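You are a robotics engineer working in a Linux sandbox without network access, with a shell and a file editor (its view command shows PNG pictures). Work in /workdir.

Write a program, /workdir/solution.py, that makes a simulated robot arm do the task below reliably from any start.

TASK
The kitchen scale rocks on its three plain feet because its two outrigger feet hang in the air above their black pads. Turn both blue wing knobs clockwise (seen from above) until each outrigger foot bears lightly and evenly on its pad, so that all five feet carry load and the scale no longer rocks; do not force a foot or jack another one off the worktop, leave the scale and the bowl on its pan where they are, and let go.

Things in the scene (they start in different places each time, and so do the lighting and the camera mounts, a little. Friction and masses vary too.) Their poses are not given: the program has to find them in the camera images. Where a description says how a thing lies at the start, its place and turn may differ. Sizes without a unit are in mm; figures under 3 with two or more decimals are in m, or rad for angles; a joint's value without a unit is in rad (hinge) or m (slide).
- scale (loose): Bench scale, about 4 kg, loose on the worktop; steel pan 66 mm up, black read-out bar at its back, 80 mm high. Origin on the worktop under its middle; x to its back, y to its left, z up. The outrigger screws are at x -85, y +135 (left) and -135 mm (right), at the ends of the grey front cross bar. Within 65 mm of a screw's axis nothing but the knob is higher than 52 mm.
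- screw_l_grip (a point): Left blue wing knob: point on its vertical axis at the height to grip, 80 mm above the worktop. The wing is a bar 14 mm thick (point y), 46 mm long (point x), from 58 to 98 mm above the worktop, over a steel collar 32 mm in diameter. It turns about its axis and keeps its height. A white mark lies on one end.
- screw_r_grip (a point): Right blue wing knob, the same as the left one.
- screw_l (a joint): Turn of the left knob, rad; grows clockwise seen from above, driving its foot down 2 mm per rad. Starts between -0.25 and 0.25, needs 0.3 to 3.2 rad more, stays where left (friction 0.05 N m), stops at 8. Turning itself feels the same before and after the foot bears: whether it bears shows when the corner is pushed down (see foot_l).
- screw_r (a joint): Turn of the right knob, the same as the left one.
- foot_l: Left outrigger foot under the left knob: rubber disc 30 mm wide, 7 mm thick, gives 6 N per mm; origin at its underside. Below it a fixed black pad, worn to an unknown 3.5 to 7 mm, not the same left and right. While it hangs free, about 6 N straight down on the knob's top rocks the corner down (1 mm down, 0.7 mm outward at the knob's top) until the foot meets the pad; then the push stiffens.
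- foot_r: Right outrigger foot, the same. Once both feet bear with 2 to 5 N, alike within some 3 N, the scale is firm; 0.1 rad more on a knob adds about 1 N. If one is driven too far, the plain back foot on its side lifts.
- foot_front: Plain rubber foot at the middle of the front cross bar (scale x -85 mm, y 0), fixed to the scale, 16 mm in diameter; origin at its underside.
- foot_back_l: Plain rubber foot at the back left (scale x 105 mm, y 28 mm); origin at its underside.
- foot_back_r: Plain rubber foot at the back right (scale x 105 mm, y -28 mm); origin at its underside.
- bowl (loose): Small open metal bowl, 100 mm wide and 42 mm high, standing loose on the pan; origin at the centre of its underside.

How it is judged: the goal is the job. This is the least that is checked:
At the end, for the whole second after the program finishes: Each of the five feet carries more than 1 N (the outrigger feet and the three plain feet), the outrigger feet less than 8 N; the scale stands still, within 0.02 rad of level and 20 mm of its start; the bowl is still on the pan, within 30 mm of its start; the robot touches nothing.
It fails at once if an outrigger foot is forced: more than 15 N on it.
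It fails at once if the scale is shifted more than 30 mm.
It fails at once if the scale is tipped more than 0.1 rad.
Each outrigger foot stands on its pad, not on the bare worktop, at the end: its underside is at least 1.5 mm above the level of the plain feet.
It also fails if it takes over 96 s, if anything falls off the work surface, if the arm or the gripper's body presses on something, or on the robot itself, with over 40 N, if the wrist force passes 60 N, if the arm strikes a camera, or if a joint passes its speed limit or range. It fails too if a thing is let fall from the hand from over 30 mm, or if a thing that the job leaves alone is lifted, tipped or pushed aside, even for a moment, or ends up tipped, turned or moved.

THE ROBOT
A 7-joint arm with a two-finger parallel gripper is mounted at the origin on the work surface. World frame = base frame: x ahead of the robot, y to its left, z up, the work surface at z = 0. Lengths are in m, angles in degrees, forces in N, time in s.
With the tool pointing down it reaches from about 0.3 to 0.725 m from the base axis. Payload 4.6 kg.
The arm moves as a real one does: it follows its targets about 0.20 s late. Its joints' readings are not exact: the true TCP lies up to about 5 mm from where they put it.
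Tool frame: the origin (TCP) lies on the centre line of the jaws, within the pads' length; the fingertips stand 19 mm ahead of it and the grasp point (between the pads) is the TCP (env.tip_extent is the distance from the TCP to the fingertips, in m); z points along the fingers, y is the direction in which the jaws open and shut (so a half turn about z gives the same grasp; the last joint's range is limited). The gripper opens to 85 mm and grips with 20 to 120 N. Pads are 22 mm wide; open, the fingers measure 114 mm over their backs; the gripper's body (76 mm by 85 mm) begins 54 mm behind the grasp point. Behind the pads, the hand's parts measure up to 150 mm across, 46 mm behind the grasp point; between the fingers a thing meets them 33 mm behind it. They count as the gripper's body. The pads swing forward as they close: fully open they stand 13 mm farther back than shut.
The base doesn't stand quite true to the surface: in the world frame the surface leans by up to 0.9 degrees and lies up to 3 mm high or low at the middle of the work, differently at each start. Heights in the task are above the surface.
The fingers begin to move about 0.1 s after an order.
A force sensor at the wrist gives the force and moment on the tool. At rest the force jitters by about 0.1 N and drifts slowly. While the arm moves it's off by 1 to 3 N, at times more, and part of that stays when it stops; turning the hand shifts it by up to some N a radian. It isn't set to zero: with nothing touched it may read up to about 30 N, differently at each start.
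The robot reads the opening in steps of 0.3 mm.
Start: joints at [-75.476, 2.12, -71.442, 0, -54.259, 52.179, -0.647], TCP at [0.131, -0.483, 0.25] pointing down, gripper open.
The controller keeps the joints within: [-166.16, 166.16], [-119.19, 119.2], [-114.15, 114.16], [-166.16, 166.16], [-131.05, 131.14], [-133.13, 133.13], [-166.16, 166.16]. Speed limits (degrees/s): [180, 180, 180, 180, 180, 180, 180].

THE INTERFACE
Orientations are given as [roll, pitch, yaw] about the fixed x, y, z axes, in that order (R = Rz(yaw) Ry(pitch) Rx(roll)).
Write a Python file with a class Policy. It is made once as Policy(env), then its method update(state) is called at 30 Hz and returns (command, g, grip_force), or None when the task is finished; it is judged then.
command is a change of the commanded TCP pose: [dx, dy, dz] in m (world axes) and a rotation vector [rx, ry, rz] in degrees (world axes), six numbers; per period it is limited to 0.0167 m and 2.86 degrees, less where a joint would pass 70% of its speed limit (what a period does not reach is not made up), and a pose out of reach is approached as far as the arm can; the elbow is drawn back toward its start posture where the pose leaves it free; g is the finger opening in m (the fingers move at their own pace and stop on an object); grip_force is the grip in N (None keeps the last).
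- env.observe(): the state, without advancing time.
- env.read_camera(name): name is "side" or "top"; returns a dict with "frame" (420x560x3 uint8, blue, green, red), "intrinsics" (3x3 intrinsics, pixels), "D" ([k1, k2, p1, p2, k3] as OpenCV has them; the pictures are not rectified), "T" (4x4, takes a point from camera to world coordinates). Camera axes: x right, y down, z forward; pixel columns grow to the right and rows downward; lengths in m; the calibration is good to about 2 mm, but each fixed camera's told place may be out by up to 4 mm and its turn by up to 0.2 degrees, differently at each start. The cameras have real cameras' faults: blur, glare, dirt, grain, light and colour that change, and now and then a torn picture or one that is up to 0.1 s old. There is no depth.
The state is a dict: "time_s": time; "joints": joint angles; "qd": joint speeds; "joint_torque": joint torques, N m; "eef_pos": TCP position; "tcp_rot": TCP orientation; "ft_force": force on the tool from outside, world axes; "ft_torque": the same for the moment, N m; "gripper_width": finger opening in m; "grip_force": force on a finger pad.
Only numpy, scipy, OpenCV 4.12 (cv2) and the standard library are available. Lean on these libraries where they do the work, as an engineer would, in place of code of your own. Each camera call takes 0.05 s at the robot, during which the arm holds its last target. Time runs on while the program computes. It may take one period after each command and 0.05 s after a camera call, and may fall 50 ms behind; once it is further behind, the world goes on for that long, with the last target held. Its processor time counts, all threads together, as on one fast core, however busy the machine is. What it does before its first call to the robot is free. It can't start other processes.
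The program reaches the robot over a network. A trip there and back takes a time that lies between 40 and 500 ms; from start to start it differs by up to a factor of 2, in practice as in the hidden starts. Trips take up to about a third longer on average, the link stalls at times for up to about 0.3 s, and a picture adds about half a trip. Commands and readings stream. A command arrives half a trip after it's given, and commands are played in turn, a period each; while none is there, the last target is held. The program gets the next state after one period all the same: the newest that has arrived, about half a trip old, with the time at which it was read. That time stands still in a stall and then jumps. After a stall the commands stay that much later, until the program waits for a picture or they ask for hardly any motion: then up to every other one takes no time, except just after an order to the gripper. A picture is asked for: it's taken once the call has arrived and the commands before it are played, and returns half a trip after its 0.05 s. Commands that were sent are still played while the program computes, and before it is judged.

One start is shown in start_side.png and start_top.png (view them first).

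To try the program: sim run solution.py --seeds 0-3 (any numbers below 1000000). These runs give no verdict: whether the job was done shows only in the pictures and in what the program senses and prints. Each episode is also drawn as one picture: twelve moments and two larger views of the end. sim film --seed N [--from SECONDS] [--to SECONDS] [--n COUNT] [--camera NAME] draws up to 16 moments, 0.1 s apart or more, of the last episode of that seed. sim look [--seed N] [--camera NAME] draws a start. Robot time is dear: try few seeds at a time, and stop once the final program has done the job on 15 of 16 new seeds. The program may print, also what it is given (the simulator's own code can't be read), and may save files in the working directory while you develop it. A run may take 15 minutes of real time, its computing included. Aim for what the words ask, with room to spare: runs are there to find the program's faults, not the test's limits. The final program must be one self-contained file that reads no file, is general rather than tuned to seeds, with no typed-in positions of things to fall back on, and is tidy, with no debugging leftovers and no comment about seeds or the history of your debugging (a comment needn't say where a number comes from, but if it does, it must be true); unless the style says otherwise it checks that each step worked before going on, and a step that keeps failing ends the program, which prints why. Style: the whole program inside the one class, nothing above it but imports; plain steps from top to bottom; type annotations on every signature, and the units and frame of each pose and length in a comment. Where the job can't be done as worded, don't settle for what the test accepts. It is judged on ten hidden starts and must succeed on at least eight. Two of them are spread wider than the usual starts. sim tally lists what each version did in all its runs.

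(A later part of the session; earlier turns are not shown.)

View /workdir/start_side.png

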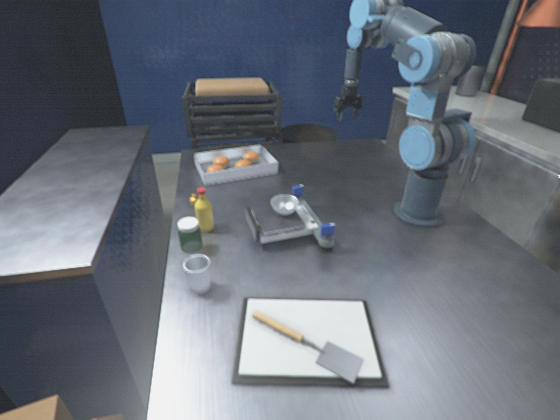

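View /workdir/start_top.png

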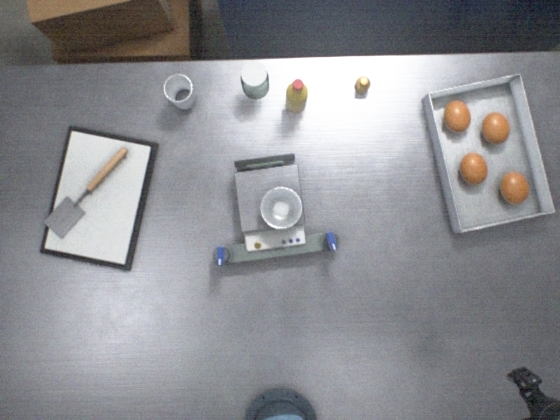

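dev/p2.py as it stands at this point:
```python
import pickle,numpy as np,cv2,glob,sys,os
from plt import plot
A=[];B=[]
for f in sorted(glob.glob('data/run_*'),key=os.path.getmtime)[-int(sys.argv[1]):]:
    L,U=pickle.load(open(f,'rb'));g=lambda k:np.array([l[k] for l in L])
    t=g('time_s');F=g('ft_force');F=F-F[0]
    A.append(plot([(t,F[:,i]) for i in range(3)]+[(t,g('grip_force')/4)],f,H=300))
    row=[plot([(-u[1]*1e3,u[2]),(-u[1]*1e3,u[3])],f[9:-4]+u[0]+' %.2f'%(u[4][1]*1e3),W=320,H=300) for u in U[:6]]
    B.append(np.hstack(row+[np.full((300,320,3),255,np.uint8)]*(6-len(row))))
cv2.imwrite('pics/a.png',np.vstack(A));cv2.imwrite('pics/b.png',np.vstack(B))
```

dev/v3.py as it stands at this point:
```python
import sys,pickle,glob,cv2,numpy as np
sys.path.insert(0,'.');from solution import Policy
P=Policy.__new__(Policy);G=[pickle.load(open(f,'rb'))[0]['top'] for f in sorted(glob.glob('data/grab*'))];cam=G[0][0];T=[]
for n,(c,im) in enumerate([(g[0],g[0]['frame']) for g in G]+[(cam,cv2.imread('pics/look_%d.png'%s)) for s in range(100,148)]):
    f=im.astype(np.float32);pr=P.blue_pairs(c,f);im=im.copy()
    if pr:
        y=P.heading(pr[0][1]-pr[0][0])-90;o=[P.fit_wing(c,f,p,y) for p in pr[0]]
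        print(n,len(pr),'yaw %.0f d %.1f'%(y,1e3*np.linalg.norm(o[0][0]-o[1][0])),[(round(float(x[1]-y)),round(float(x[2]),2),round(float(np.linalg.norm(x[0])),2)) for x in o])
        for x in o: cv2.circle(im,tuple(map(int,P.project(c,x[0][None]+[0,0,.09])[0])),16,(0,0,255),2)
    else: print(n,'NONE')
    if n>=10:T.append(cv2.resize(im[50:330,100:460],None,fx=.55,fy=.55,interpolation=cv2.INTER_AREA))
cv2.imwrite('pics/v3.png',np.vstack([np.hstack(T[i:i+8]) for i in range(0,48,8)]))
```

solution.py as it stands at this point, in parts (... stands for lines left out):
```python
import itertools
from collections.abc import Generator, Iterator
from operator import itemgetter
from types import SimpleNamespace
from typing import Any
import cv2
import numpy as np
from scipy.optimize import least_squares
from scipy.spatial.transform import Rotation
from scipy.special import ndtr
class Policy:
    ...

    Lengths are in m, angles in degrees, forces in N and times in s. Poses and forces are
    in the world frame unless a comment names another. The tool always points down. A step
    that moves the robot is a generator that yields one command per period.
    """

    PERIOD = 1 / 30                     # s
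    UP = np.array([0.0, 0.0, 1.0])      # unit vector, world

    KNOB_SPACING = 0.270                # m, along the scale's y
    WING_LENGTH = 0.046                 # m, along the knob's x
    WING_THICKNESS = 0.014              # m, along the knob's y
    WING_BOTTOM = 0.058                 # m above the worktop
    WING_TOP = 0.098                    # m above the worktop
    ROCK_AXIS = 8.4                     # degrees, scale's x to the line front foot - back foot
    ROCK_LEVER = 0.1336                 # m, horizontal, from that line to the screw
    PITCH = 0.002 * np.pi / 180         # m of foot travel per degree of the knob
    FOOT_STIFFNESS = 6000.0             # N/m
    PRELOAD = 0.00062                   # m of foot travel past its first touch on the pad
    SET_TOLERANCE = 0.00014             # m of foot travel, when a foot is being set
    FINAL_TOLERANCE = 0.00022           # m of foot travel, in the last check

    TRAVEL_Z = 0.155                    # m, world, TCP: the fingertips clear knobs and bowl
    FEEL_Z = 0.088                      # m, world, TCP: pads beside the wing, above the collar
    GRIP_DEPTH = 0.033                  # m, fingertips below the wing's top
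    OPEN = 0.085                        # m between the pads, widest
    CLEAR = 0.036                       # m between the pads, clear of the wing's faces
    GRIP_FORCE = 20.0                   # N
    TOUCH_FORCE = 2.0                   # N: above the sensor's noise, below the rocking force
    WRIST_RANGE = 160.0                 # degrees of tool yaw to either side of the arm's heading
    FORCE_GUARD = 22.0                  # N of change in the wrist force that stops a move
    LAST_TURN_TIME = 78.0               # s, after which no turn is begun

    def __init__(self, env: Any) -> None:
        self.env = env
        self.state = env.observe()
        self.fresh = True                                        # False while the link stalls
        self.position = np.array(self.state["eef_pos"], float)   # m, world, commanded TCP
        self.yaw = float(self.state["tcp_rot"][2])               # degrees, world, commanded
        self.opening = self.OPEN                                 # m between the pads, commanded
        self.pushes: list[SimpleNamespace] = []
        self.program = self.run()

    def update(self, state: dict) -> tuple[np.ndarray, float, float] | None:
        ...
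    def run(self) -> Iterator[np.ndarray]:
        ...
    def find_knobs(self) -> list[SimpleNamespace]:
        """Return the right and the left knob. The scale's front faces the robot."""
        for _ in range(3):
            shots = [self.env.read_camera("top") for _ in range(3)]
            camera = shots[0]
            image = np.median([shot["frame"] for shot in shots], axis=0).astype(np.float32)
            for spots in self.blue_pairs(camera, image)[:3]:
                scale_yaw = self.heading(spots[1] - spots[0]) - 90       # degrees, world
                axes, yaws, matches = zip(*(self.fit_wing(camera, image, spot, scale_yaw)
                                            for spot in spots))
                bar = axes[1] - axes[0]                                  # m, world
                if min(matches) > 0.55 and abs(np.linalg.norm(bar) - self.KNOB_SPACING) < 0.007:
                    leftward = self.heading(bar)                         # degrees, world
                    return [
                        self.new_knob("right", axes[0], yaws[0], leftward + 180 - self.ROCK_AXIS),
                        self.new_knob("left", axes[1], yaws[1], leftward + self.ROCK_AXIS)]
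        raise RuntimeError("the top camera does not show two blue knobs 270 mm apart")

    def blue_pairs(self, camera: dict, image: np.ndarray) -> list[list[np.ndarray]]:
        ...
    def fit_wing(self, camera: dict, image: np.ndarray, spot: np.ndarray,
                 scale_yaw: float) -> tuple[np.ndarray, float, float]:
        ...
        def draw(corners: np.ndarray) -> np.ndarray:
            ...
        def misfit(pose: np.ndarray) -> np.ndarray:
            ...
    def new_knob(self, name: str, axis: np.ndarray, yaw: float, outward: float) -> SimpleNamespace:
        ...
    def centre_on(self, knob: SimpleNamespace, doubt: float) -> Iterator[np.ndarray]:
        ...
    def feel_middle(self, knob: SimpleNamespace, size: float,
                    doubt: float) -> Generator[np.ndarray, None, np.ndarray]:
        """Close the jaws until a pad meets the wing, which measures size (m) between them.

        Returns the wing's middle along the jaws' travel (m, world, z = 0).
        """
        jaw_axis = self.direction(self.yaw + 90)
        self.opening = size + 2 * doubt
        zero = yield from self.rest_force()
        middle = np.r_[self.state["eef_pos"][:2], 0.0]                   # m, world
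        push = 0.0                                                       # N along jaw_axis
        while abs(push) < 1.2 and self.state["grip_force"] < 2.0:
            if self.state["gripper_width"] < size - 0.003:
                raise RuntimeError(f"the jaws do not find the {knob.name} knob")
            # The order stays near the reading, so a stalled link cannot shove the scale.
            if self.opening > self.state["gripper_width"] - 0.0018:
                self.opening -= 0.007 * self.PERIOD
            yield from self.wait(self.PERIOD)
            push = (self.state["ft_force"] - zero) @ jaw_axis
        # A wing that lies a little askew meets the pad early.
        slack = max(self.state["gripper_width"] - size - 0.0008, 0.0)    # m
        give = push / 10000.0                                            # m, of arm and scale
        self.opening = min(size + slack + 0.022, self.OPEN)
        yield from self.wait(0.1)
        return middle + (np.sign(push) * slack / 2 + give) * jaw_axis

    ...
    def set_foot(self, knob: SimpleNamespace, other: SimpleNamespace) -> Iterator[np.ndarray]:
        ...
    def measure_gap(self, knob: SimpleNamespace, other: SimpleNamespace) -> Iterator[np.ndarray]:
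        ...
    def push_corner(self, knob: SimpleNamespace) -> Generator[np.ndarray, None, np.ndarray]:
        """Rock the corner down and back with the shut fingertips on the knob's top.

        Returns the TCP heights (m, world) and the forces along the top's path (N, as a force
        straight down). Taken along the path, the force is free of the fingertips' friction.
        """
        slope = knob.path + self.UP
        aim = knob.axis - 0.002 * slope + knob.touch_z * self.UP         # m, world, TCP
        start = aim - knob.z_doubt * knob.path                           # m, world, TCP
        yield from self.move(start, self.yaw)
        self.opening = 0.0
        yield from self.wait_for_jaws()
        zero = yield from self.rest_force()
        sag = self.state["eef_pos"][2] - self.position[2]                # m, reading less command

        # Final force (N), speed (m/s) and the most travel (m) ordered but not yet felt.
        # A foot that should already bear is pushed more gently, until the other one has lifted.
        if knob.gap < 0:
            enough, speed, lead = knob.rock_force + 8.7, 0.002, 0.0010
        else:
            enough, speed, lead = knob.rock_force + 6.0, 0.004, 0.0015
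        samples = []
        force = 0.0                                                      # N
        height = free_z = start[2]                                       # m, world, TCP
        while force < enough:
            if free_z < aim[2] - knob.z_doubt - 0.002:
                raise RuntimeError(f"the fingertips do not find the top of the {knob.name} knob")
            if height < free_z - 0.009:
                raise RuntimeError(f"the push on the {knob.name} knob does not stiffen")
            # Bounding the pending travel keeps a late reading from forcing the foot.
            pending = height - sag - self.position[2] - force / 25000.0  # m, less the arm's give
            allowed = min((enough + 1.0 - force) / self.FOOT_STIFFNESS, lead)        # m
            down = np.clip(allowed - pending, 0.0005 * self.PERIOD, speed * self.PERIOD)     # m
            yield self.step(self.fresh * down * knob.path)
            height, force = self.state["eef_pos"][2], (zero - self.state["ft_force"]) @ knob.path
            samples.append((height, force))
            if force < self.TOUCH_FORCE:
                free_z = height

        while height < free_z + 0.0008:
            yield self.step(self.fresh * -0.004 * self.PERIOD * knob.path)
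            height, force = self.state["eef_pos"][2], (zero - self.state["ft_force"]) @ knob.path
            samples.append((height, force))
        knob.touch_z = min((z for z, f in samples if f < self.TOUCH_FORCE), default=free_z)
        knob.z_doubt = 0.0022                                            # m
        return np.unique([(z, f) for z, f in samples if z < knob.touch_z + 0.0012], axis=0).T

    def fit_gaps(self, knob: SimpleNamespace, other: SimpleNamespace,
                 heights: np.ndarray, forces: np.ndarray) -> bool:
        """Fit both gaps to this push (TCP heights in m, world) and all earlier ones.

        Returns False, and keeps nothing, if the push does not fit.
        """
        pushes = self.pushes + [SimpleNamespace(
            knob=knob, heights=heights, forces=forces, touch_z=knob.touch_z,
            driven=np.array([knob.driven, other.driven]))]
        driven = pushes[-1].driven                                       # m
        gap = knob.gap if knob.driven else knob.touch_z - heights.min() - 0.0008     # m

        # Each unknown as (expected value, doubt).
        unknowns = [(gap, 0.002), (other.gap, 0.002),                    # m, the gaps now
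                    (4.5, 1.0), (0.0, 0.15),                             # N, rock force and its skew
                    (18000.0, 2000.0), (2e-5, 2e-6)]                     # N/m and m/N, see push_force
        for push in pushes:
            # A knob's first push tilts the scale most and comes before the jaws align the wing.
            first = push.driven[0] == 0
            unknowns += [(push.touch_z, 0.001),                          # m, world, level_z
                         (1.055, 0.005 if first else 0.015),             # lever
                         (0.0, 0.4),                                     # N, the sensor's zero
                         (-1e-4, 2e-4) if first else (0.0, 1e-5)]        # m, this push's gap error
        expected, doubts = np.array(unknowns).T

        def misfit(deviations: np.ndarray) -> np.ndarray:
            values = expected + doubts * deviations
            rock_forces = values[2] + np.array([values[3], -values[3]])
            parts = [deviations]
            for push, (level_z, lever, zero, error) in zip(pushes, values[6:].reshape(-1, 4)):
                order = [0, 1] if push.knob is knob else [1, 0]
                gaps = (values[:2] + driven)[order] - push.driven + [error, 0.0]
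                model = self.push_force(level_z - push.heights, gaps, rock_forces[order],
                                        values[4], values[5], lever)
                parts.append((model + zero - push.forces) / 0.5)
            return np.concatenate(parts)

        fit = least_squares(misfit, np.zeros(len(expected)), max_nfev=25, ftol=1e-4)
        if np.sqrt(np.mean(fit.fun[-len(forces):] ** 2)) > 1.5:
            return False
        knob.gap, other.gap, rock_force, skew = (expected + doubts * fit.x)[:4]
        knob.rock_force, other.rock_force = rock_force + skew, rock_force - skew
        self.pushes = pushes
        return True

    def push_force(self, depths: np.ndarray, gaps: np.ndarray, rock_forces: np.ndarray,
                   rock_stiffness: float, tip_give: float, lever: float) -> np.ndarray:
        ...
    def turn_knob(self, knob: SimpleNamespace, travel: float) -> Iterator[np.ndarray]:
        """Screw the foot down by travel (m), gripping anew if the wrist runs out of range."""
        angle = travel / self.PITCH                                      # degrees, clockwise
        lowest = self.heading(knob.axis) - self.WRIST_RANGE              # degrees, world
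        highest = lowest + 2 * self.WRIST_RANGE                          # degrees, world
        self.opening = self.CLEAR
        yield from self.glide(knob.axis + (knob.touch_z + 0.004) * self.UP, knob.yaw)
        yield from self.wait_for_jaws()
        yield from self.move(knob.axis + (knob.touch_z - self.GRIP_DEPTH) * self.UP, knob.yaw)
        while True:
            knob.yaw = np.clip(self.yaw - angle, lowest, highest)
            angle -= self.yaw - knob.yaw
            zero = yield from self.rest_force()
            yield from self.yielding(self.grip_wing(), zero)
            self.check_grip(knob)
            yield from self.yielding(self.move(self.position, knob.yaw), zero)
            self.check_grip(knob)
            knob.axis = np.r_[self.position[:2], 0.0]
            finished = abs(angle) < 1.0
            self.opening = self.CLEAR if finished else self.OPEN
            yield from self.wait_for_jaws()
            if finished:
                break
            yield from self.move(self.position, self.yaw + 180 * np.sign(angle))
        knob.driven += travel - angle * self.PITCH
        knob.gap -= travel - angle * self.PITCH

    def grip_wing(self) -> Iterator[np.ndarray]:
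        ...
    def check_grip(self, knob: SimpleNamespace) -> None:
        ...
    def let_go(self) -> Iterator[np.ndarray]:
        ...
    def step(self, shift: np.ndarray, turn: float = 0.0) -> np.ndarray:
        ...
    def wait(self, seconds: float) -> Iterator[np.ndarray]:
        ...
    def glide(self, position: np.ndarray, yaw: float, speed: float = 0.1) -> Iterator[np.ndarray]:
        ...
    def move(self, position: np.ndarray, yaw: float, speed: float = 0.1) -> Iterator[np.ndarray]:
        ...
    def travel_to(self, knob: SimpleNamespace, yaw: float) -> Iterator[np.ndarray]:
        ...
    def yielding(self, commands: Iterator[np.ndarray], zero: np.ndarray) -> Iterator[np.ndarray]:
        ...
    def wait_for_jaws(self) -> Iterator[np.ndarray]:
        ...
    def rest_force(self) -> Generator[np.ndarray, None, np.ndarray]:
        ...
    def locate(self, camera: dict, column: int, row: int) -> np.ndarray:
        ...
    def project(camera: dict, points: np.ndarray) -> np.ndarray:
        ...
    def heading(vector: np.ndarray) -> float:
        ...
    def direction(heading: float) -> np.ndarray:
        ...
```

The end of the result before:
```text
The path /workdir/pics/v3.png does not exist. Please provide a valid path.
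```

```bash
cd /workdir; ls pics/look* | wc -l; sed -i "s|cv2.imread('pics/look_%d.png'%s)) for s in range(100,148)|cv2.imread(s)) for s in sorted(glob.glob('pics/look_*'),key=lambda x:int(x[10:-4]))[-48:]|" dev/v3.py; python3 dev/v3.py 2>&1 | tail -n +11
```

View /workdir/pics/v3.png

```text
52
10 4 yaw 4 d 270.9 [(0, 0.91, 0.51), (-4, 0.94, 0.52)]
11 1 yaw -15 d 275.9 [(-2, 0.92, 0.52), (-12, 0.94, 0.59)]
12 1 yaw -5 d 267.8 [(-13, 0.95, 0.41), (-12, 0.92, 0.44)]
13 3 yaw 23 d 273.4 [(11, 0.94, 0.51), (5, 0.93, 0.43)]
14 1 yaw 2 d 273.6 [(3, 0.92, 0.53), (8, 0.91, 0.53)]
15 4 yaw -2 d 275.7 [(0, 0.93, 0.46), (5, 0.94, 0.48)]
16 1 yaw 10 d 268.8 [(13, 0.9, 0.55), (5, 0.9, 0.47)]
17 1 yaw -1 d 268.5 [(-14, 0.94, 0.44), (-6, 0.95, 0.49)]
18 1 yaw -5 d 276.7 [(9, 0.95, 0.43), (-14, 0.94, 0.44)]
19 1 yaw -9 d 275.6 [(-7, 0.92, 0.42), (-7, 0.91, 0.53)]
20 1 yaw 15 d 271.9 [(-2, 0.93, 0.53), (1, 0.92, 0.42)]
21 2 yaw -3 d 269.0 [(-11, 0.94, 0.43), (3, 0.93, 0.48)]
22 1 yaw -13 d 273.1 [(0, 0.9, 0.42), (-13, 0.94, 0.47)]
23 1 yaw 15 d 268.8 [(-6, 0.95, 0.49), (6, 0.95, 0.42)]
24 2 yaw 5 d 275.4 [(-13, 0.9, 0.46), (6, 0.95, 0.42)]
25 3 yaw 5 d 276.4 [(-4, 0.94, 0.52), (2, 0.94, 0.49)]
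26 1 yaw 24 d 276.2 [(6, 0.88, 0.48), (11, 0.89, 0.42)]
27 3 yaw -17 d 273.6 [(-9, 0.95, 0.43), (-13, 0.95, 0.54)]
28 1 yaw 7 d 270.8 [(-3, 0.86, 0.46), (0, 0.93, 0.51)]
29 1 yaw -8 d 275.4 [(4, 0.93, 0.46), (-3, 0.94, 0.47)]
30 6 yaw -8 d 268.2 [(4, 0.92, 0.47), (-2, 0.92, 0.47)]
31 1 yaw -8 d 272.4 [(-3, 0.92, 0.39), (-9, 0.94, 0.47)]
32 1 yaw -10 d 267.7 [(1, 0.92, 0.49), (-11, 0.94, 0.54)]
33 4 yaw 14 d 268.3 [(-4, 0.94, 0.52), (-8, 0.94, 0.46)]
34 1 yaw 27 d 273.6 [(1, 0.91, 0.61), (-6, 0.86, 0.48)]
35 1 yaw -14 d 272.6 [(13, 0.84, 0.51), (5, 0.92, 0.62)]
36 1 yaw 24 d 268.6 [(7, 0.95, 0.58), (9, 0.93, 0.46)]
37 1 yaw 3 d 271.0 [(6, 0.93, 0.49), (-9, 0.94, 0.48)]
38 1 yaw -2 d 268.2 [(8, 0.95, 0.47), (10, 0.94, 0.48)]
39 1 yaw -14 d 270.1 [(-6, 0.93, 0.45), (-12, 0.92, 0.45)]
40 1 yaw 8 d 266.0 [(1, 0.93, 0.56), (-14, 0.87, 0.46)]
41 1 yaw -7 d 270.7 [(13, 0.91, 0.51), (-3, 0.94, 0.53)]
42 1 yaw 17 d 273.2 [(8, 0.91, 0.49), (-3, 0.95, 0.42)]
43 1 yaw 11 d 267.7 [(1, 0.9, 0.56), (7, 0.9, 0.47)]
44 2 yaw 34 d 271.0 [(16, 0.92, 0.63), (-8, 0.88, 0.48)]
45 1 yaw 4 d 271.7 [(4, 0.87, 0.44), (7, 0.9, 0.41)]
46 1 yaw 14 d 272.9 [(-3, 0.96, 0.57), (-3, 0.94, 0.47)]
47 1 yaw -12 d 267.6 [(2, 0.95, 0.46), (8, 0.93, 0.48)]
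48 1 yaw 16 d 269.6 [(10, 0.91, 0.5), (-1, 0.95, 0.44)]
49 1 yaw 9 d 268.7 [(7, 0.94, 0.47), (9, 0.95, 0.48)]
50 1 yaw -2 d 277.9 [(11, 0.93, 0.48), (-3, 0.94, 0.58)]
51 1 yaw -7 d 273.8 [(8, 0.88, 0.43), (-4, 0.91, 0.49)]
52 1 yaw 10 d 275.8 [(6, 0.85, 0.52), (-7, 0.87, 0.47)]
53 1 yaw 5 d 276.7 [(-12, 0.88, 0.45), (-7, 0.9, 0.48)]
54 1 yaw -26 d 271.1 [(12, 0.94, 0.39), (-8, 0.87, 0.48)]
55 1 yaw -21 d 276.3 [(2, 0.94, 0.45), (14, 0.94, 0.49)]
56 1 yaw 13 d 272.2 [(5, 0.94, 0.51), (-9, 0.93, 0.42)]
57 1 yaw 1 d 268.9 [(-12, 0.93, 0.52), (15, 0.88, 0.48)]
```

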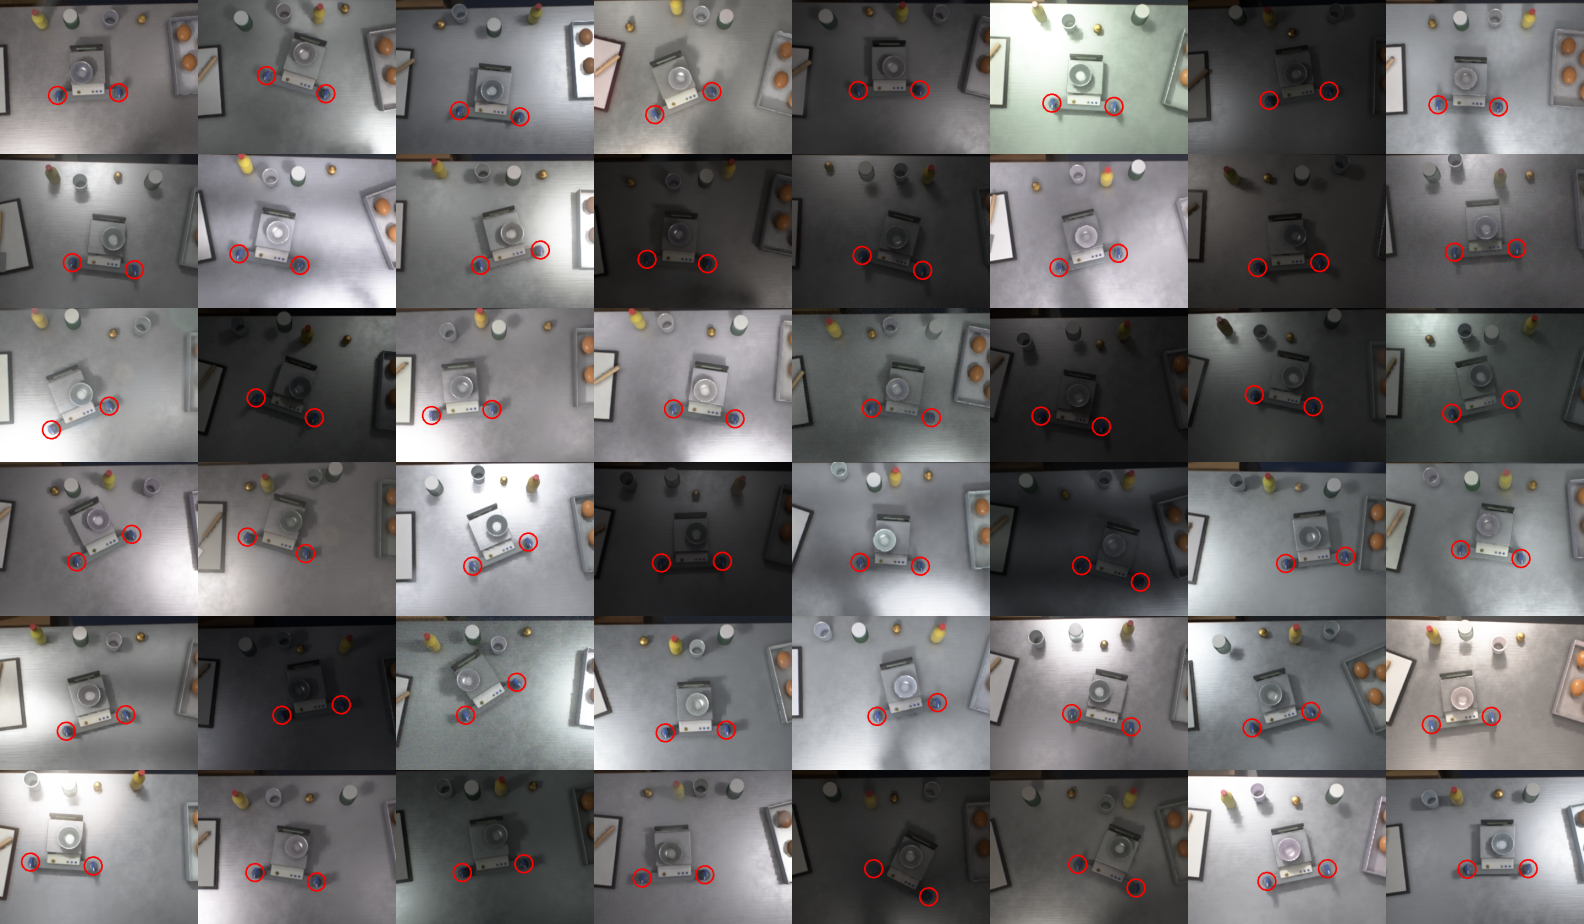

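```bash
cd /workdir; (cat solution.py; echo EXTRA=True; cat dev/wrap.py) > dev/logged.py; sim run dev/logged.py --seeds 134,144,125,8 | grep -v "foot: "; python3 dev/p2.py 4; python3 -c "
import cv2,glob,numpy as np
I=[cv2.imread(f) for f in sorted(glob.glob('data/ba_*'))];I=[np.clip(i*(130/i.mean()),0,255) for i in I]
I=[np.hstack([i,np.clip(128+2*(i[:,:161]-i[:,161:]),0,255)]) for i in I]
cv2.imwrite('pics/ba.png',cv2.resize(np.vstack(I).astype('uint8'),None,fx=2.3,fy=2.3,interpolation=2))"
```

View /workdir/pics/a.png

View /workdir/pics/ba.png

```text
seed 134: ran (71.61 s, 0.09 s of it while the program computed)
  peaks (forces smoothed over 0.04 s; joint_speed as a share of its limit): {'wrist_N': 12.8, 'joint_speed': 0.43}
  printed:
      t 16.5 [ 0.628 -0.133] yaw 47 off [-0.4  0.6]
      t 25.9 z 110.72 gap 3.68 other 10.00 Q0 5.06 5.04 rms 0.36 Qmax 12.4 [ 0.2  0.3 -0.2] 5
      t 35.7 z 111.10 gap -0.67 other 10.00 Q0 5.06 5.03 rms 0.20 Qmax 15.7 [0.4 0.1 0.2] 5
      t 45.2 [0.484 0.095] yaw 24 off [-0.9  1.3]
      t 50.7 z 114.15 gap 1.50 other -0.72 Q0 4.13 4.88 rms 0.19 Qmax 12.1 [ 0.5  0.1 -0.1] 12
      t 59.8 z 114.44 gap -0.64 other -0.72 Q0 4.14 4.88 rms 0.15 Qmax 13.8 [ 0.6  0.4 -0.4] 8
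    Done: the right foot is pressed in by 0.72 mm, the left by 0.64 mm.
      t 66.5 z 110.91 gap -0.72 other -0.69 Q0 4.89 4.12 rms 0.15 Qmax 15.7 [0.7 0.6 0.2] 14
    log 844692756 j7 max 77.0
seed 144: ran (71.95 s, 0.11 s of it while the program computed)
  peaks (forces smoothed over 0.04 s; joint_speed as a share of its limit): {'wrist_N': 13.19, 'joint_speed': 0.43}
  printed:
      t 13.7 [ 0.374 -0.196] yaw -17 off [2.3 1.4]
      t 22.1 z 116.70 gap 4.08 other 10.00 Q0 5.03 5.01 rms 0.31 Qmax 12.7 [-0.5  0.4 -0.2] 5
      t 32.3 z 116.86 gap -0.54 other 10.00 Q0 4.94 4.92 rms 0.19 Qmax 15.1 [ 0.6 -0.2  0.1] 4
      t 43.7 [0.5   0.043] yaw 143 off [2.5 0.6]
      t 49.2 z 118.15 gap 0.78 other -0.59 Q0 4.53 4.88 rms 0.21 Qmax 12.4 [ 0.6 -0.1  0.2] 6
      t 58.3 z 118.31 gap -0.66 other -0.55 Q0 4.44 4.90 rms 0.17 Qmax 14.5 [ 0.5 -0.6  0.2] 6
    Done: the right foot is pressed in by 0.55 mm, the left by 0.66 mm.
      t 67.3 z 116.76 gap -0.55 other -0.66 Q0 4.91 4.44 rms 0.27 Qmax 15.6 [ 0.4 -0.7  0.3] 10
    log 844703440 j7 max 140.0
seed 125: ran (75.96 s, 0.11 s of it while the program computed)
  peaks (forces smoothed over 0.04 s; joint_speed as a share of its limit): {'wrist_N': 12.56, 'joint_speed': 0.43}
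  printed:
      t 15.0 [ 0.501 -0.05 ] yaw -4 off [ 0.3 -2. ]
      t 24.2 z 113.99 gap 4.37 other 10.00 Q0 4.48 4.48 rms 0.27 Qmax 12.1 [-0.3  0.6 -0.4] 5
      t 34.5 z 114.20 gap -0.58 other 10.00 Q0 4.47 4.47 rms 0.19 Qmax 13.7 [0.3 0.3 0.2] 5
      t 46.6 [0.579 0.207] yaw 169 off [ 2.5 -3.2]
      t 52.6 z 115.22 gap 1.71 other -0.59 Q0 4.83 4.51 rms 0.17 Qmax 11.8 [0.4 0.3 0.1] 8
      t 61.7 z 115.38 gap -0.61 other -0.58 Q0 4.80 4.52 rms 0.20 Qmax 14.9 [ 0.6 -0.1  0.3] 5
    Done: the right foot is pressed in by 0.58 mm, the left by 0.61 mm.
      t 70.9 z 114.08 gap -0.58 other -0.55 Q0 4.51 4.86 rms 0.14 Qmax 14.4 [ 0.5 -0.4 -0.3] 6
    log 844692756 j7 max 150.0
seed 8: ran (71.08 s, 0.08 s of it while the program computed)
  peaks (forces smoothed over 0.04 s; joint_speed as a share of its limit): {'wrist_N': 12.33, 'joint_speed': 0.43}
  printed:
      t 16.2 [ 0.571 -0.044] yaw 34 off [-2.  -0.9]
      t 24.6 z 114.53 gap 2.68 other 10.00 Q0 3.79 3.82 rms 0.21 Qmax 12.4 [-0.1  0.1 -0.1] 9
      t 33.9 z 114.76 gap -0.58 other 10.00 Q0 3.80 3.83 rms 0.17 Qmax 13.3 [ 0.1 -0.2  0.2] 8
      t 43.8 [0.429 0.185] yaw 22 off [-2.4 -1.4]
      t 50.1 z 115.08 gap 2.52 other -0.58 Q0 4.42 3.89 rms 0.21 Qmax 11.1 [ 0.4 -0.   0.1] 7
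      t 59.5 z 115.29 gap -0.62 other -0.57 Q0 4.42 3.90 rms 0.15 Qmax 14.7 [ 0.3 -0.2  0.1] 6
    Done: the right foot is pressed in by 0.57 mm, the left by 0.62 mm.
      t 66.1 z 114.66 gap -0.58 other -0.62 Q0 3.91 4.42 rms 0.13 Qmax 14.4 [ 0.4 -0.3  0.4] 7
    log 844723015 j7 max 91.0
seed 8 drawn, picture: /workdir/pics/film_25_8.png
seed 125 drawn, picture: /workdir/pics/film_25_125.png
seed 134 drawn, picture: /workdir/pics/film_25_134.png
seed 144 drawn, picture: /workdir/pics/film_25_144.png
4 run
```

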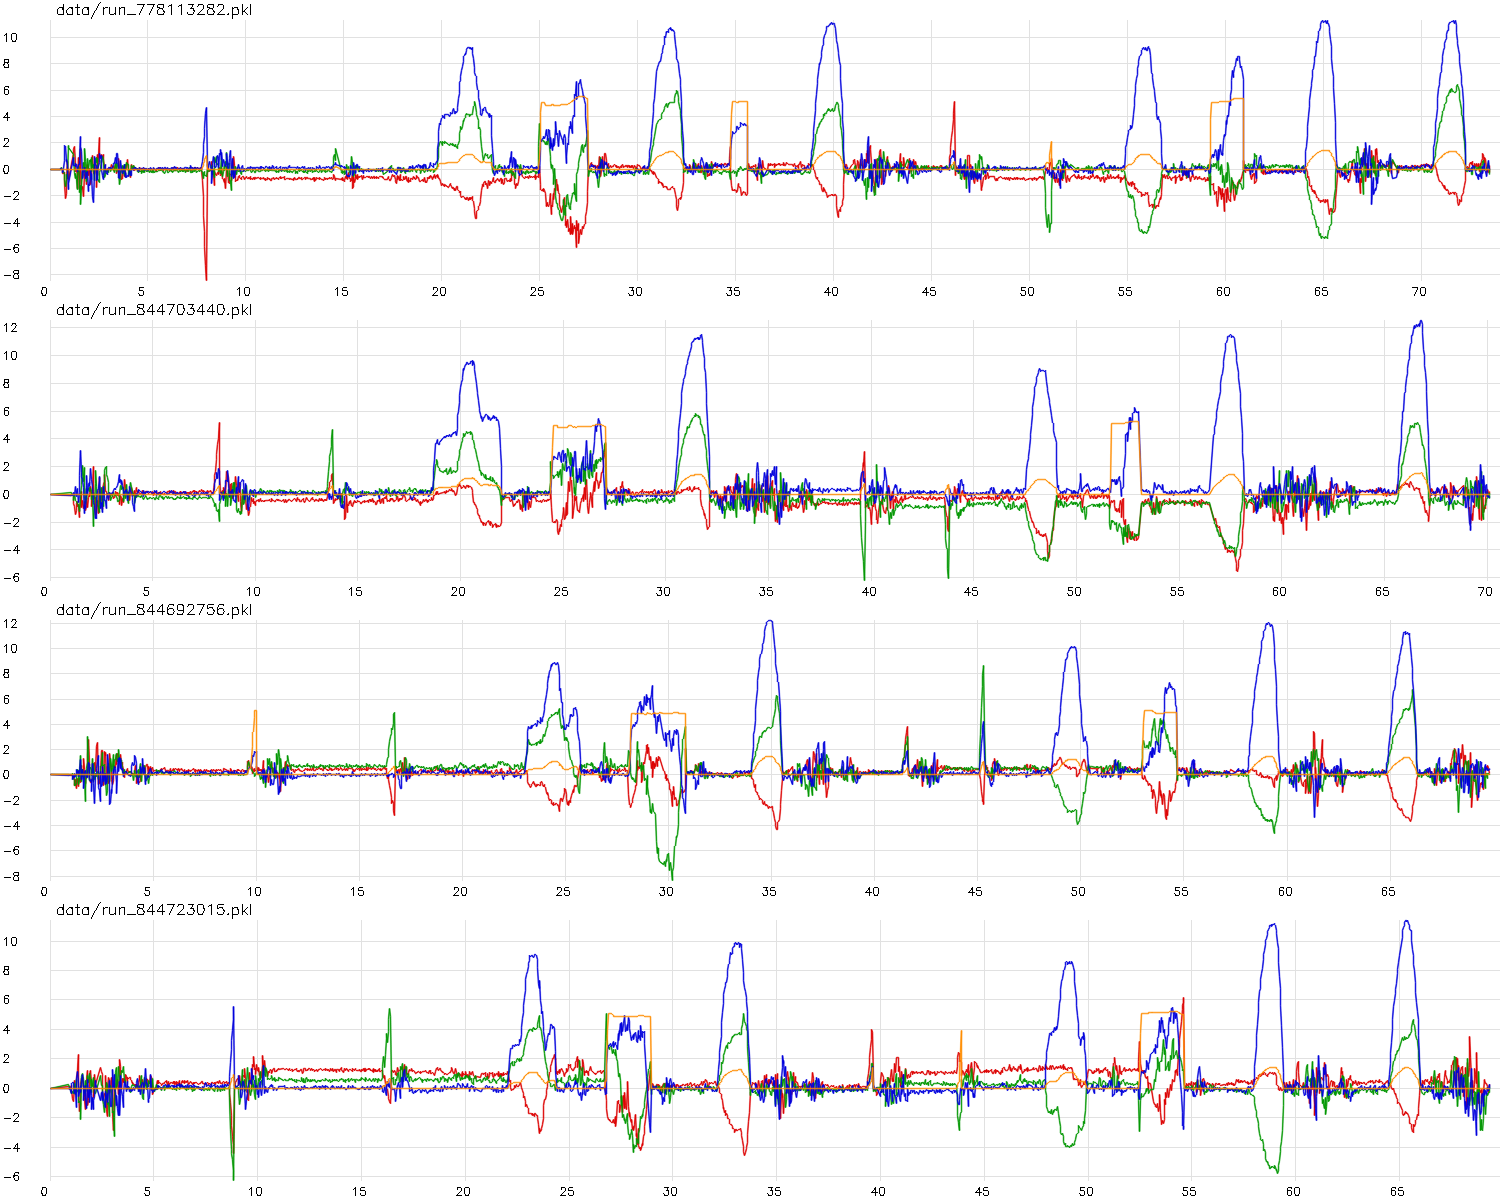

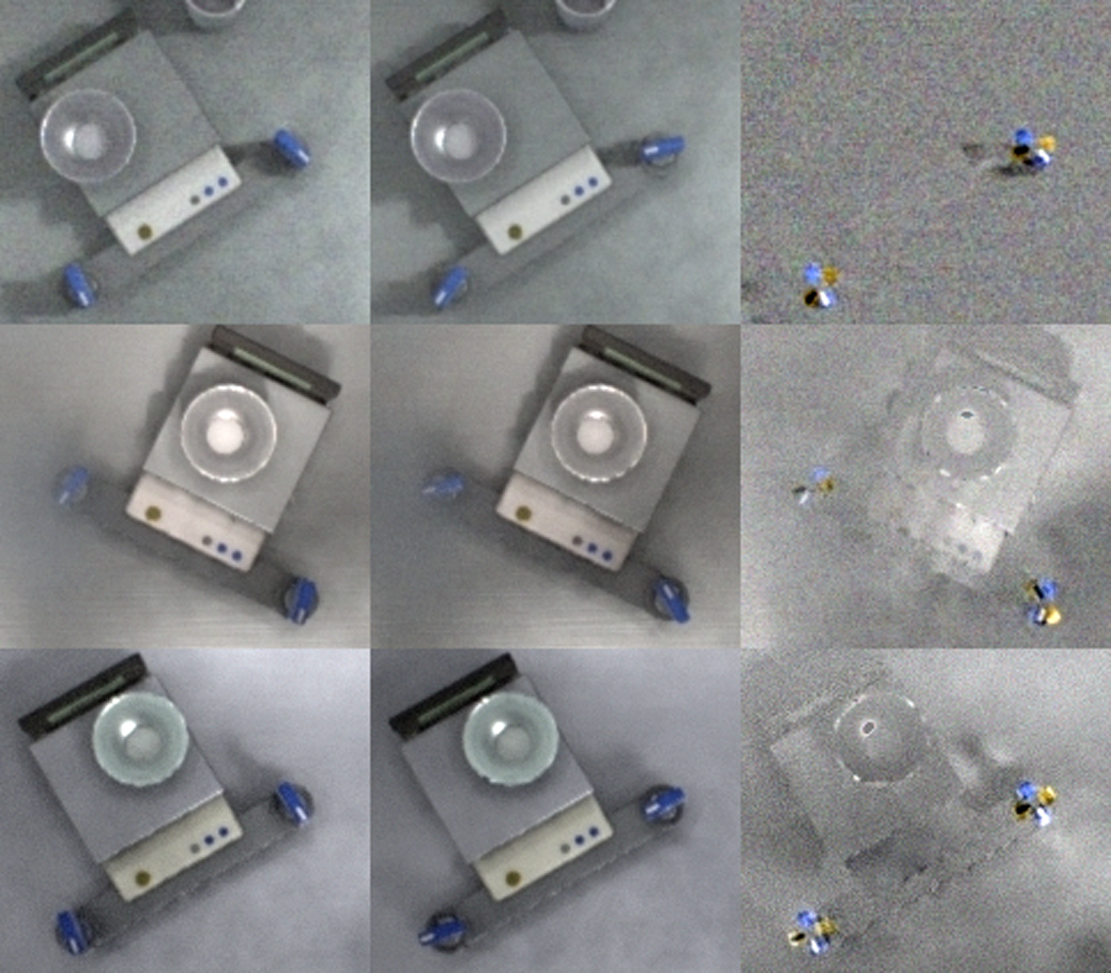

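```bash
cd /workdir; python3 - <<'E'
s=open('solution.py').read()
def rep(a,b):
    global s
    assert s.count(a)==1,a
    s=s.replace(a,b)
rep('''        slope = knob.path + self.UP
        aim = knob.axis - 0.002 * slope + knob.touch_z * self.UP         # m, world, TCP''','''        outward = knob.path + self.UP                                    # world, horizontal
        aim = knob.axis - 0.002 * outward + knob.touch_z * self.UP       # m, world, TCP''')
rep("        jaw_axis = self.direction(self.yaw + 90)\n        self.opening = size + 2 * doubt\n","        jaw_axis = self.direction(self.yaw + 90)".ljust(73)+"# unit vector, world\n"+"        self.opening = size + 2 * doubt".ljust(73)+"# m between the pads\n")
rep("        self.opening = min(size + slack + 0.022, self.OPEN)\n","        self.opening = min(size + slack + 0.022, self.OPEN)".ljust(73)+"# m between the pads\n")
rep("# The order stays near the reading, so","# The order (m) stays near the reading, so")
rep('''        self.opening = self.CLEAR
        yield from self.glide(knob.axis + (knob.touch_z + 0.004) * self.UP, knob.yaw)
        yield from self.wait_for_jaws()
        yield from self.move(knob.axis + (knob.touch_z - self.GRIP_DEPTH) * self.UP, knob.yaw)
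''','''        above = knob.axis + (knob.touch_z + 0.004) * self.UP             # m, world, TCP
        grasp = knob.axis + (knob.touch_z - self.GRIP_DEPTH) * self.UP   # m, world, TCP
        self.opening = self.CLEAR
        yield from self.glide(above, knob.yaw)
        yield from self.wait_for_jaws()
        yield from self.move(grasp, knob.yaw)
''')
rep("            knob.yaw = np.clip(self.yaw - angle, lowest, highest)\n","            knob.yaw = np.clip(self.yaw - angle, lowest, highest)".ljust(73)+"# degrees, world\n")
rep("            knob.axis = np.r_[self.position[:2], 0.0]\n","            knob.axis = np.r_[self.position[:2], 0.0]".ljust(73)+"# m, world\n")
rep("# m, the gaps now\n","# m, the gaps now\n")
rep("# lever\n","# ratio, lever\n")
open('solution.py','w').write(s)
E
sed -n '1,92p;170,400p' solution.py; sim run solution.py --seeds 1000-1003
```

```text
import itertools
from collections.abc import Generator, Iterator
from operator import itemgetter
from types import SimpleNamespace
from typing import Any

import cv2
import numpy as np
from scipy.optimize import least_squares
from scipy.spatial.transform import Rotation
from scipy.special import ndtr


class Policy:
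    """Sets the two outrigger feet of a kitchen scale lightly on their pads.

    The top camera finds the knobs and the jaws find each knob's axis by touch. A push on
    the knob rocks the corner down, and force against depth gives the gap under the foot.
    The knob is turned by that gap plus a light preload; another push checks the result.

    Lengths are in m, angles in degrees, forces in N and times in s. Poses and forces are
    in the world frame unless a comment names another. The tool always points down. A step
    that moves the robot is a generator that yields one command per period.
    """

    PERIOD = 1 / 30                     # s
    UP = np.array([0.0, 0.0, 1.0])      # unit vector, world

    KNOB_SPACING = 0.270                # m, along the scale's y
    WING_LENGTH = 0.046                 # m, along the knob's x
    WING_THICKNESS = 0.014              # m, along the knob's y
    WING_BOTTOM = 0.058                 # m above the worktop
    WING_TOP = 0.098                    # m above the worktop
    ROCK_AXIS = 8.4                     # degrees, scale's x to the line front foot - back foot
    ROCK_LEVER = 0.1336                 # m, horizontal, from that line to the screw
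    PITCH = 0.002 * np.pi / 180         # m of foot travel per degree of the knob
    FOOT_STIFFNESS = 6000.0             # N/m
    PRELOAD = 0.00062                   # m of foot travel past its first touch on the pad
    SET_TOLERANCE = 0.00014             # m of foot travel, when a foot is being set
    FINAL_TOLERANCE = 0.00022           # m of foot travel, in the last check

    TRAVEL_Z = 0.155                    # m, world, TCP: the fingertips clear knobs and bowl
    FEEL_Z = 0.088                      # m, world, TCP: pads beside the wing, above the collar
    GRIP_DEPTH = 0.033                  # m, fingertips below the wing's top
    OPEN = 0.085                        # m between the pads, widest
    CLEAR = 0.036                       # m between the pads, clear of the wing's faces
    GRIP_FORCE = 20.0                   # N
    TOUCH_FORCE = 2.0                   # N: above the sensor's noise, below the rocking force
    WRIST_RANGE = 160.0                 # degrees of tool yaw to either side of the arm's heading
    FORCE_GUARD = 22.0                  # N of change in the wrist force that stops a move
    LAST_TURN_TIME = 78.0               # s, after which no turn is begun

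    def __init__(self, env: Any) -> None:
        self.env = env
        self.state = env.observe()
        self.fresh = True                                        # False while the link stalls
        self.position = np.array(self.state["eef_pos"], float)   # m, world, commanded TCP
        self.yaw = float(self.state["tcp_rot"][2])               # degrees, world, commanded
        self.opening = self.OPEN                                 # m between the pads, commanded
        self.pushes: list[SimpleNamespace] = []
        self.program = self.run()

    def update(self, state: dict) -> tuple[np.ndarray, float, float] | None:
        self.fresh = state["time_s"] > self.state["time_s"]
        self.state = state
        command = next(self.program, None)
        return None if command is None else (command, self.opening, self.GRIP_FORCE)

    # ---- The job ----

    def run(self) -> Iterator[np.ndarray]:
        try:
            right, left = self.find_knobs()

            yield from self.centre_on(right, doubt=0.013)                # m
            yield from self.measure_gap(right, left)
            yield from self.set_foot(right, left)

            # Camera and arm err nearly alike at both knobs, so the second search is narrower.
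            left.axis = left.seen + right.axis - right.seen              # m, world
            left.touch_z, left.z_doubt = right.touch_z, 0.008            # m, world
            yield from self.centre_on(left, doubt=0.006)                 # m
            yield from self.measure_gap(left, right)
            yield from self.set_foot(left, right)

            # The pushes on the left knob have measured the right foot once more.
            if abs(right.gap + self.PRELOAD) > self.FINAL_TOLERANCE:
                yield from self.travel_to(right, right.yaw)
                yield from self.set_foot(right, left)
            print(f"Done: the right foot is pressed in by {-1000 * right.gap:.2f} mm, "
                  f"the left by {-1000 * left.gap:.2f} mm.")
        except RuntimeError as reason:

        guesses = [np.r_[spot[:2], scale_yaw + turn] for turn in range(-20, 21, 10)]
        guess = guesses[np.argmin([np.sum(misfit(pose) ** 2) for pose in guesses])]
        fit = least_squares(misfit, guess, x_scale=[0.002, 0.002, 6.0], max_nfev=20)
        match = 1 - 2 * fit.cost / np.sum((seen - seen.mean(axis=0)) ** 2)
        return np.r_[fit.x[:2], 0.0], fit.x[2], match

    def new_knob(self, name: str, axis: np.ndarray, yaw: float, outward: float) -> SimpleNamespace:
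        """What is known of a knob; outward (degrees, world) is the way its corner rocks."""
        slant = self.WING_TOP / self.ROCK_LEVER
        return SimpleNamespace(
            name=name,
            seen=axis,                      # m, world, z = 0: its axis as the camera has it
            axis=axis,                      # m, world, z = 0: its axis as the arm has it
            yaw=yaw,                        # degrees, world: along the wing
            path=slant * self.direction(outward) - self.UP,   # world: top's travel per m down
            touch_z=self.WING_TOP + self.env.tip_extent,      # m, world: TCP, tips on its top
            z_doubt=0.011,                  # m by which touch_z may be out
            gap=0.010,                      # m from foot to pad, scale level; preload if below 0
            driven=0.0,                     # m that the foot has been screwed down
            rock_force=5.0)                 # N on its top that lift a back foot

    # ---- Step 2: find a knob's axis by touch ----

    def centre_on(self, knob: SimpleNamespace, doubt: float) -> Iterator[np.ndarray]:
        """Feel for the wing's end and then its face; the axis may be out by doubt (m)."""
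        # Of the two grasps, the one that leaves the wrist more room to turn clockwise.
        highest = self.heading(knob.axis) + self.WRIST_RANGE             # degrees, world
        knob.yaw = highest - (highest - knob.yaw) % 180
        yield from self.travel_to(knob, knob.yaw - 90)
        for yaw, size in ((knob.yaw - 90, self.WING_LENGTH), (knob.yaw, self.WING_THICKNESS)):
            yield from self.move(knob.axis + self.FEEL_Z * self.UP, yaw)
            knob.axis = yield from self.feel_middle(knob, size, doubt)

    def feel_middle(self, knob: SimpleNamespace, size: float,
                    doubt: float) -> Generator[np.ndarray, None, np.ndarray]:
        """Close the jaws until a pad meets the wing, which measures size (m) between them.

        Returns the wing's middle along the jaws' travel (m, world, z = 0).
        """
        jaw_axis = self.direction(self.yaw + 90)                         # unit vector, world
        self.opening = size + 2 * doubt                                  # m between the pads
        zero = yield from self.rest_force()
        middle = np.r_[self.state["eef_pos"][:2], 0.0]                   # m, world
        push = 0.0                                                       # N along jaw_axis
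        while abs(push) < 1.2 and self.state["grip_force"] < 2.0:
            if self.state["gripper_width"] < size - 0.003:
                raise RuntimeError(f"the jaws do not find the {knob.name} knob")
            # The order (m) stays near the reading, so a stalled link cannot shove the scale.
            if self.opening > self.state["gripper_width"] - 0.0018:
                self.opening -= 0.007 * self.PERIOD
            yield from self.wait(self.PERIOD)
            push = (self.state["ft_force"] - zero) @ jaw_axis
        # A wing that lies a little askew meets the pad early.
        slack = max(self.state["gripper_width"] - size - 0.0008, 0.0)    # m
        give = push / 10000.0                                            # m, of arm and scale
        self.opening = min(size + slack + 0.022, self.OPEN)              # m between the pads
        yield from self.wait(0.1)
        return middle + (np.sign(push) * slack / 2 + give) * jaw_axis

    # ---- Step 3: measure the gap and turn the knob until the foot bears ----

    def set_foot(self, knob: SimpleNamespace, other: SimpleNamespace) -> Iterator[np.ndarray]:
        for _ in range(3):
            if self.state["time_s"] > self.LAST_TURN_TIME:
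                raise RuntimeError(f"no time is left to set the {knob.name} foot")
            yield from self.turn_knob(knob, knob.gap + self.PRELOAD)
            yield from self.measure_gap(knob, other)
            if abs(knob.gap + self.PRELOAD) < self.SET_TOLERANCE:
                return
        raise RuntimeError(f"the {knob.name} foot is not set after three turns")

    def measure_gap(self, knob: SimpleNamespace, other: SimpleNamespace) -> Iterator[np.ndarray]:
        for _ in range(3):
            heights, forces = yield from self.push_corner(knob)
            if self.fit_gaps(knob, other, heights, forces):
                what = "gap" if knob.gap > 0 else "preload"
                print(f"{knob.name} foot: {what} {abs(knob.gap) * 1000:.2f} mm")
                return
        raise RuntimeError(f"pushes on the {knob.name} knob do not feel like a rocking scale")

    def push_corner(self, knob: SimpleNamespace) -> Generator[np.ndarray, None, np.ndarray]:
        """Rock the corner down and back with the shut fingertips on the knob's top.

        Returns the TCP heights (m, world) and the forces along the top's path (N, as a force
        straight down). Taken along the path, the force is free of the fingertips' friction.
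        """
        outward = knob.path + self.UP                                    # world, horizontal
        aim = knob.axis - 0.002 * outward + knob.touch_z * self.UP       # m, world, TCP
        start = aim - knob.z_doubt * knob.path                           # m, world, TCP
        yield from self.move(start, self.yaw)
        self.opening = 0.0
        yield from self.wait_for_jaws()
        zero = yield from self.rest_force()
        sag = self.state["eef_pos"][2] - self.position[2]                # m, reading less command

        # Final force (N), speed (m/s) and the most travel (m) ordered but not yet felt.
        # A foot that should already bear is pushed more gently, until the other one has lifted.
        if knob.gap < 0:
            enough, speed, lead = knob.rock_force + 8.7, 0.002, 0.0010
        else:
            enough, speed, lead = knob.rock_force + 6.0, 0.004, 0.0015
        samples = []
        force = 0.0                                                      # N
        height = free_z = start[2]                                       # m, world, TCP
        while force < enough:
            if free_z < aim[2] - knob.z_doubt - 0.002:
                raise RuntimeError(f"the fingertips do not find the top of the {knob.name} knob")
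            if height < free_z - 0.009:
                raise RuntimeError(f"the push on the {knob.name} knob does not stiffen")
            # Bounding the pending travel keeps a late reading from forcing the foot.
            pending = height - sag - self.position[2] - force / 25000.0  # m, less the arm's give
            allowed = min((enough + 1.0 - force) / self.FOOT_STIFFNESS, lead)        # m
            down = np.clip(allowed - pending, 0.0005 * self.PERIOD, speed * self.PERIOD)     # m
            yield self.step(self.fresh * down * knob.path)
            height, force = self.state["eef_pos"][2], (zero - self.state["ft_force"]) @ knob.path
            samples.append((height, force))
            if force < self.TOUCH_FORCE:
                free_z = height

        while height < free_z + 0.0008:
            yield self.step(self.fresh * -0.004 * self.PERIOD * knob.path)
            height, force = self.state["eef_pos"][2], (zero - self.state["ft_force"]) @ knob.path
            samples.append((height, force))
        knob.touch_z = min((z for z, f in samples if f < self.TOUCH_FORCE), default=free_z)
        knob.z_doubt = 0.0022                                            # m
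        return np.unique([(z, f) for z, f in samples if z < knob.touch_z + 0.0012], axis=0).T

    def fit_gaps(self, knob: SimpleNamespace, other: SimpleNamespace,
                 heights: np.ndarray, forces: np.ndarray) -> bool:
        """Fit both gaps to this push (TCP heights in m, world) and all earlier ones.

        Returns False, and keeps nothing, if the push does not fit.
        """
        pushes = self.pushes + [SimpleNamespace(
            knob=knob, heights=heights, forces=forces, touch_z=knob.touch_z,
            driven=np.array([knob.driven, other.driven]))]
        driven = pushes[-1].driven                                       # m
        gap = knob.gap if knob.driven else knob.touch_z - heights.min() - 0.0008     # m

        # Each unknown as (expected value, doubt).
        unknowns = [(gap, 0.002), (other.gap, 0.002),                    # m, the gaps now
                    (4.5, 1.0), (0.0, 0.15),                             # N, rock force and its skew
                    (18000.0, 2000.0), (2e-5, 2e-6)]                     # N/m and m/N, see push_force
        for push in pushes:
            # A knob's first push tilts the scale most and comes before the jaws align the wing.
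            first = push.driven[0] == 0
            unknowns += [(push.touch_z, 0.001),                          # m, world, level_z
                         (1.055, 0.005 if first else 0.015),             # ratio, lever
                         (0.0, 0.4),                                     # N, the sensor's zero
                         (-1e-4, 2e-4) if first else (0.0, 1e-5)]        # m, this push's gap error
        expected, doubts = np.array(unknowns).T

        def misfit(deviations: np.ndarray) -> np.ndarray:
            values = expected + doubts * deviations
            rock_forces = values[2] + np.array([values[3], -values[3]])
            parts = [deviations]
            for push, (level_z, lever, zero, error) in zip(pushes, values[6:].reshape(-1, 4)):
                order = [0, 1] if push.knob is knob else [1, 0]
                gaps = (values[:2] + driven)[order] - push.driven + [error, 0.0]
                model = self.push_force(level_z - push.heights, gaps, rock_forces[order],
                                        values[4], values[5], lever)
                parts.append((model + zero - push.forces) / 0.5)
            return np.concatenate(parts)

        fit = least_squares(misfit, np.zeros(len(expected)), max_nfev=25, ftol=1e-4)
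        if np.sqrt(np.mean(fit.fun[-len(forces):] ** 2)) > 1.5:
            return False
        knob.gap, other.gap, rock_force, skew = (expected + doubts * fit.x)[:4]
        knob.rock_force, other.rock_force = rock_force + skew, rock_force - skew
        self.pushes = pushes
        return True

    def push_force(self, depths: np.ndarray, gaps: np.ndarray, rock_forces: np.ndarray,
                   rock_stiffness: float, tip_give: float, lever: float) -> np.ndarray:
        """The force (N) with the fingertips at depths (m) below the level scale's knob top.

        gaps (m) and rock_forces (N) are the pushed side's, then the other's. The plain feet
        resist with rock_stiffness (N/m) until a back foot lifts. The fingertips yield by
        tip_give (m/N) and bear on the wing's inner edge: the screw sinks lever times as far.
        """
        sink = np.linspace(-0.003, 0.011, 561)                           # m, down at the screw
        # A tilted foot bears toward its lower rim, which changes its arm.
        rim = 0.055 * np.tanh(sink / 3e-5)
        near = (1 + rim) * np.maximum((1 + rim) * sink - gaps[0], 0)     # m
        far = (1 - rim) * np.maximum(-(1 - rim) * sink - gaps[1], 0)     # m
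        plain_feet = np.clip(rock_stiffness * sink, -rock_forces[1], rock_forces[0])
        force = lever * np.maximum(plain_feet + self.FOOT_STIFFNESS * (near - far), 0)
        return np.interp(depths, sink / lever + tip_give * force, force)

    def turn_knob(self, knob: SimpleNamespace, travel: float) -> Iterator[np.ndarray]:
        """Screw the foot down by travel (m), gripping anew if the wrist runs out of range."""
        angle = travel / self.PITCH                                      # degrees, clockwise
        lowest = self.heading(knob.axis) - self.WRIST_RANGE              # degrees, world
        highest = lowest + 2 * self.WRIST_RANGE                          # degrees, world
        above = knob.axis + (knob.touch_z + 0.004) * self.UP             # m, world, TCP
        grasp = knob.axis + (knob.touch_z - self.GRIP_DEPTH) * self.UP   # m, world, TCP
        self.opening = self.CLEAR
        yield from self.glide(above, knob.yaw)
        yield from self.wait_for_jaws()
        yield from self.move(grasp, knob.yaw)
        while True:
            knob.yaw = np.clip(self.yaw - angle, lowest, highest)        # degrees, world
            angle -= self.yaw - knob.yaw
            zero = yield from self.rest_force()
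            yield from self.yielding(self.grip_wing(), zero)
            self.check_grip(knob)
            yield from self.yielding(self.move(self.position, knob.yaw), zero)
            self.check_grip(knob)
            knob.axis = np.r_[self.position[:2], 0.0]                    # m, world
            finished = abs(angle) < 1.0
            self.opening = self.CLEAR if finished else self.OPEN
            yield from self.wait_for_jaws()
            if finished:
                break
            yield from self.move(self.position, self.yaw + 180 * np.sign(angle))
        knob.driven += travel - angle * self.PITCH
        knob.gap -= travel - angle * self.PITCH

    def grip_wing(self) -> Iterator[np.ndarray]:
        for slack in np.linspace(0.004, -0.003, 18):                     # m between the pads
            self.opening = self.WING_THICKNESS + slack
            yield from self.wait(self.PERIOD)
        yield from self.wait_for_jaws()

    def check_grip(self, knob: SimpleNamespace) -> None:
        if (abs(self.state["gripper_width"] - self.WING_THICKNESS) > 0.002
                or self.state["grip_force"] < self.GRIP_FORCE / 2):
            raise RuntimeError(f"the jaws do not hold the {knob.name} wing")

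    # ---- Step 4: let go ----
seed 1000: ran (61.08 s, 0.1 s of it while the program computed)
  peaks (forces smoothed over 0.04 s; joint_speed as a share of its limit): {'wrist_N': 11.7, 'joint_speed': 0.43}
  printed:
    right foot: gap 1.62 mm
    right foot: preload 0.64 mm
    left foot: gap 3.19 mm
    left foot: preload 0.69 mm
    Done: the right foot is pressed in by 0.65 mm, the left by 0.69 mm.
seed 1001: ran (29.09 s, 0.09 s of it while the program computed)
  peaks (forces smoothed over 0.04 s; joint_speed as a share of its limit): {'wrist_N': 14.12, 'joint_speed': 0.43}
  printed:
    right foot: gap 4.10 mm
    Stopped: the hand meets an unexpected force.
seed 1002: ran (59.25 s, 0.07 s of it while the program computed)
  peaks (forces smoothed over 0.04 s; joint_speed as a share of its limit): {'wrist_N': 12.6, 'joint_speed': 0.43}
  printed:
    right foot: gap 3.37 mm
    right foot: preload 0.59 mm
    left foot: gap 3.93 mm
    left foot: preload 0.62 mm
    Done: the right foot is pressed in by 0.61 mm, the left by 0.62 mm.
seed 1003: ran (60.54 s, 0.08 s of it while the program computed)
  peaks (forces smoothed over 0.04 s; joint_speed as a share of its limit): {'wrist_N': 12.47, 'joint_speed': 0.43}
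  printed:
    right foot: gap 2.23 mm
    right foot: preload 0.64 mm
    left foot: gap 3.29 mm
    left foot: preload 0.61 mm
    Done: the right foot is pressed in by 0.63 mm, the left by 0.61 mm.
seed 1000 drawn, picture: /workdir/pics/film_29_1000.png
seed 1001 drawn, picture: /workdir/pics/film_29_1001.png
seed 1002 drawn, picture: /workdir/pics/film_29_1002.png
seed 1003 drawn, picture: /workdir/pics/film_29_1003.png
4 run
```

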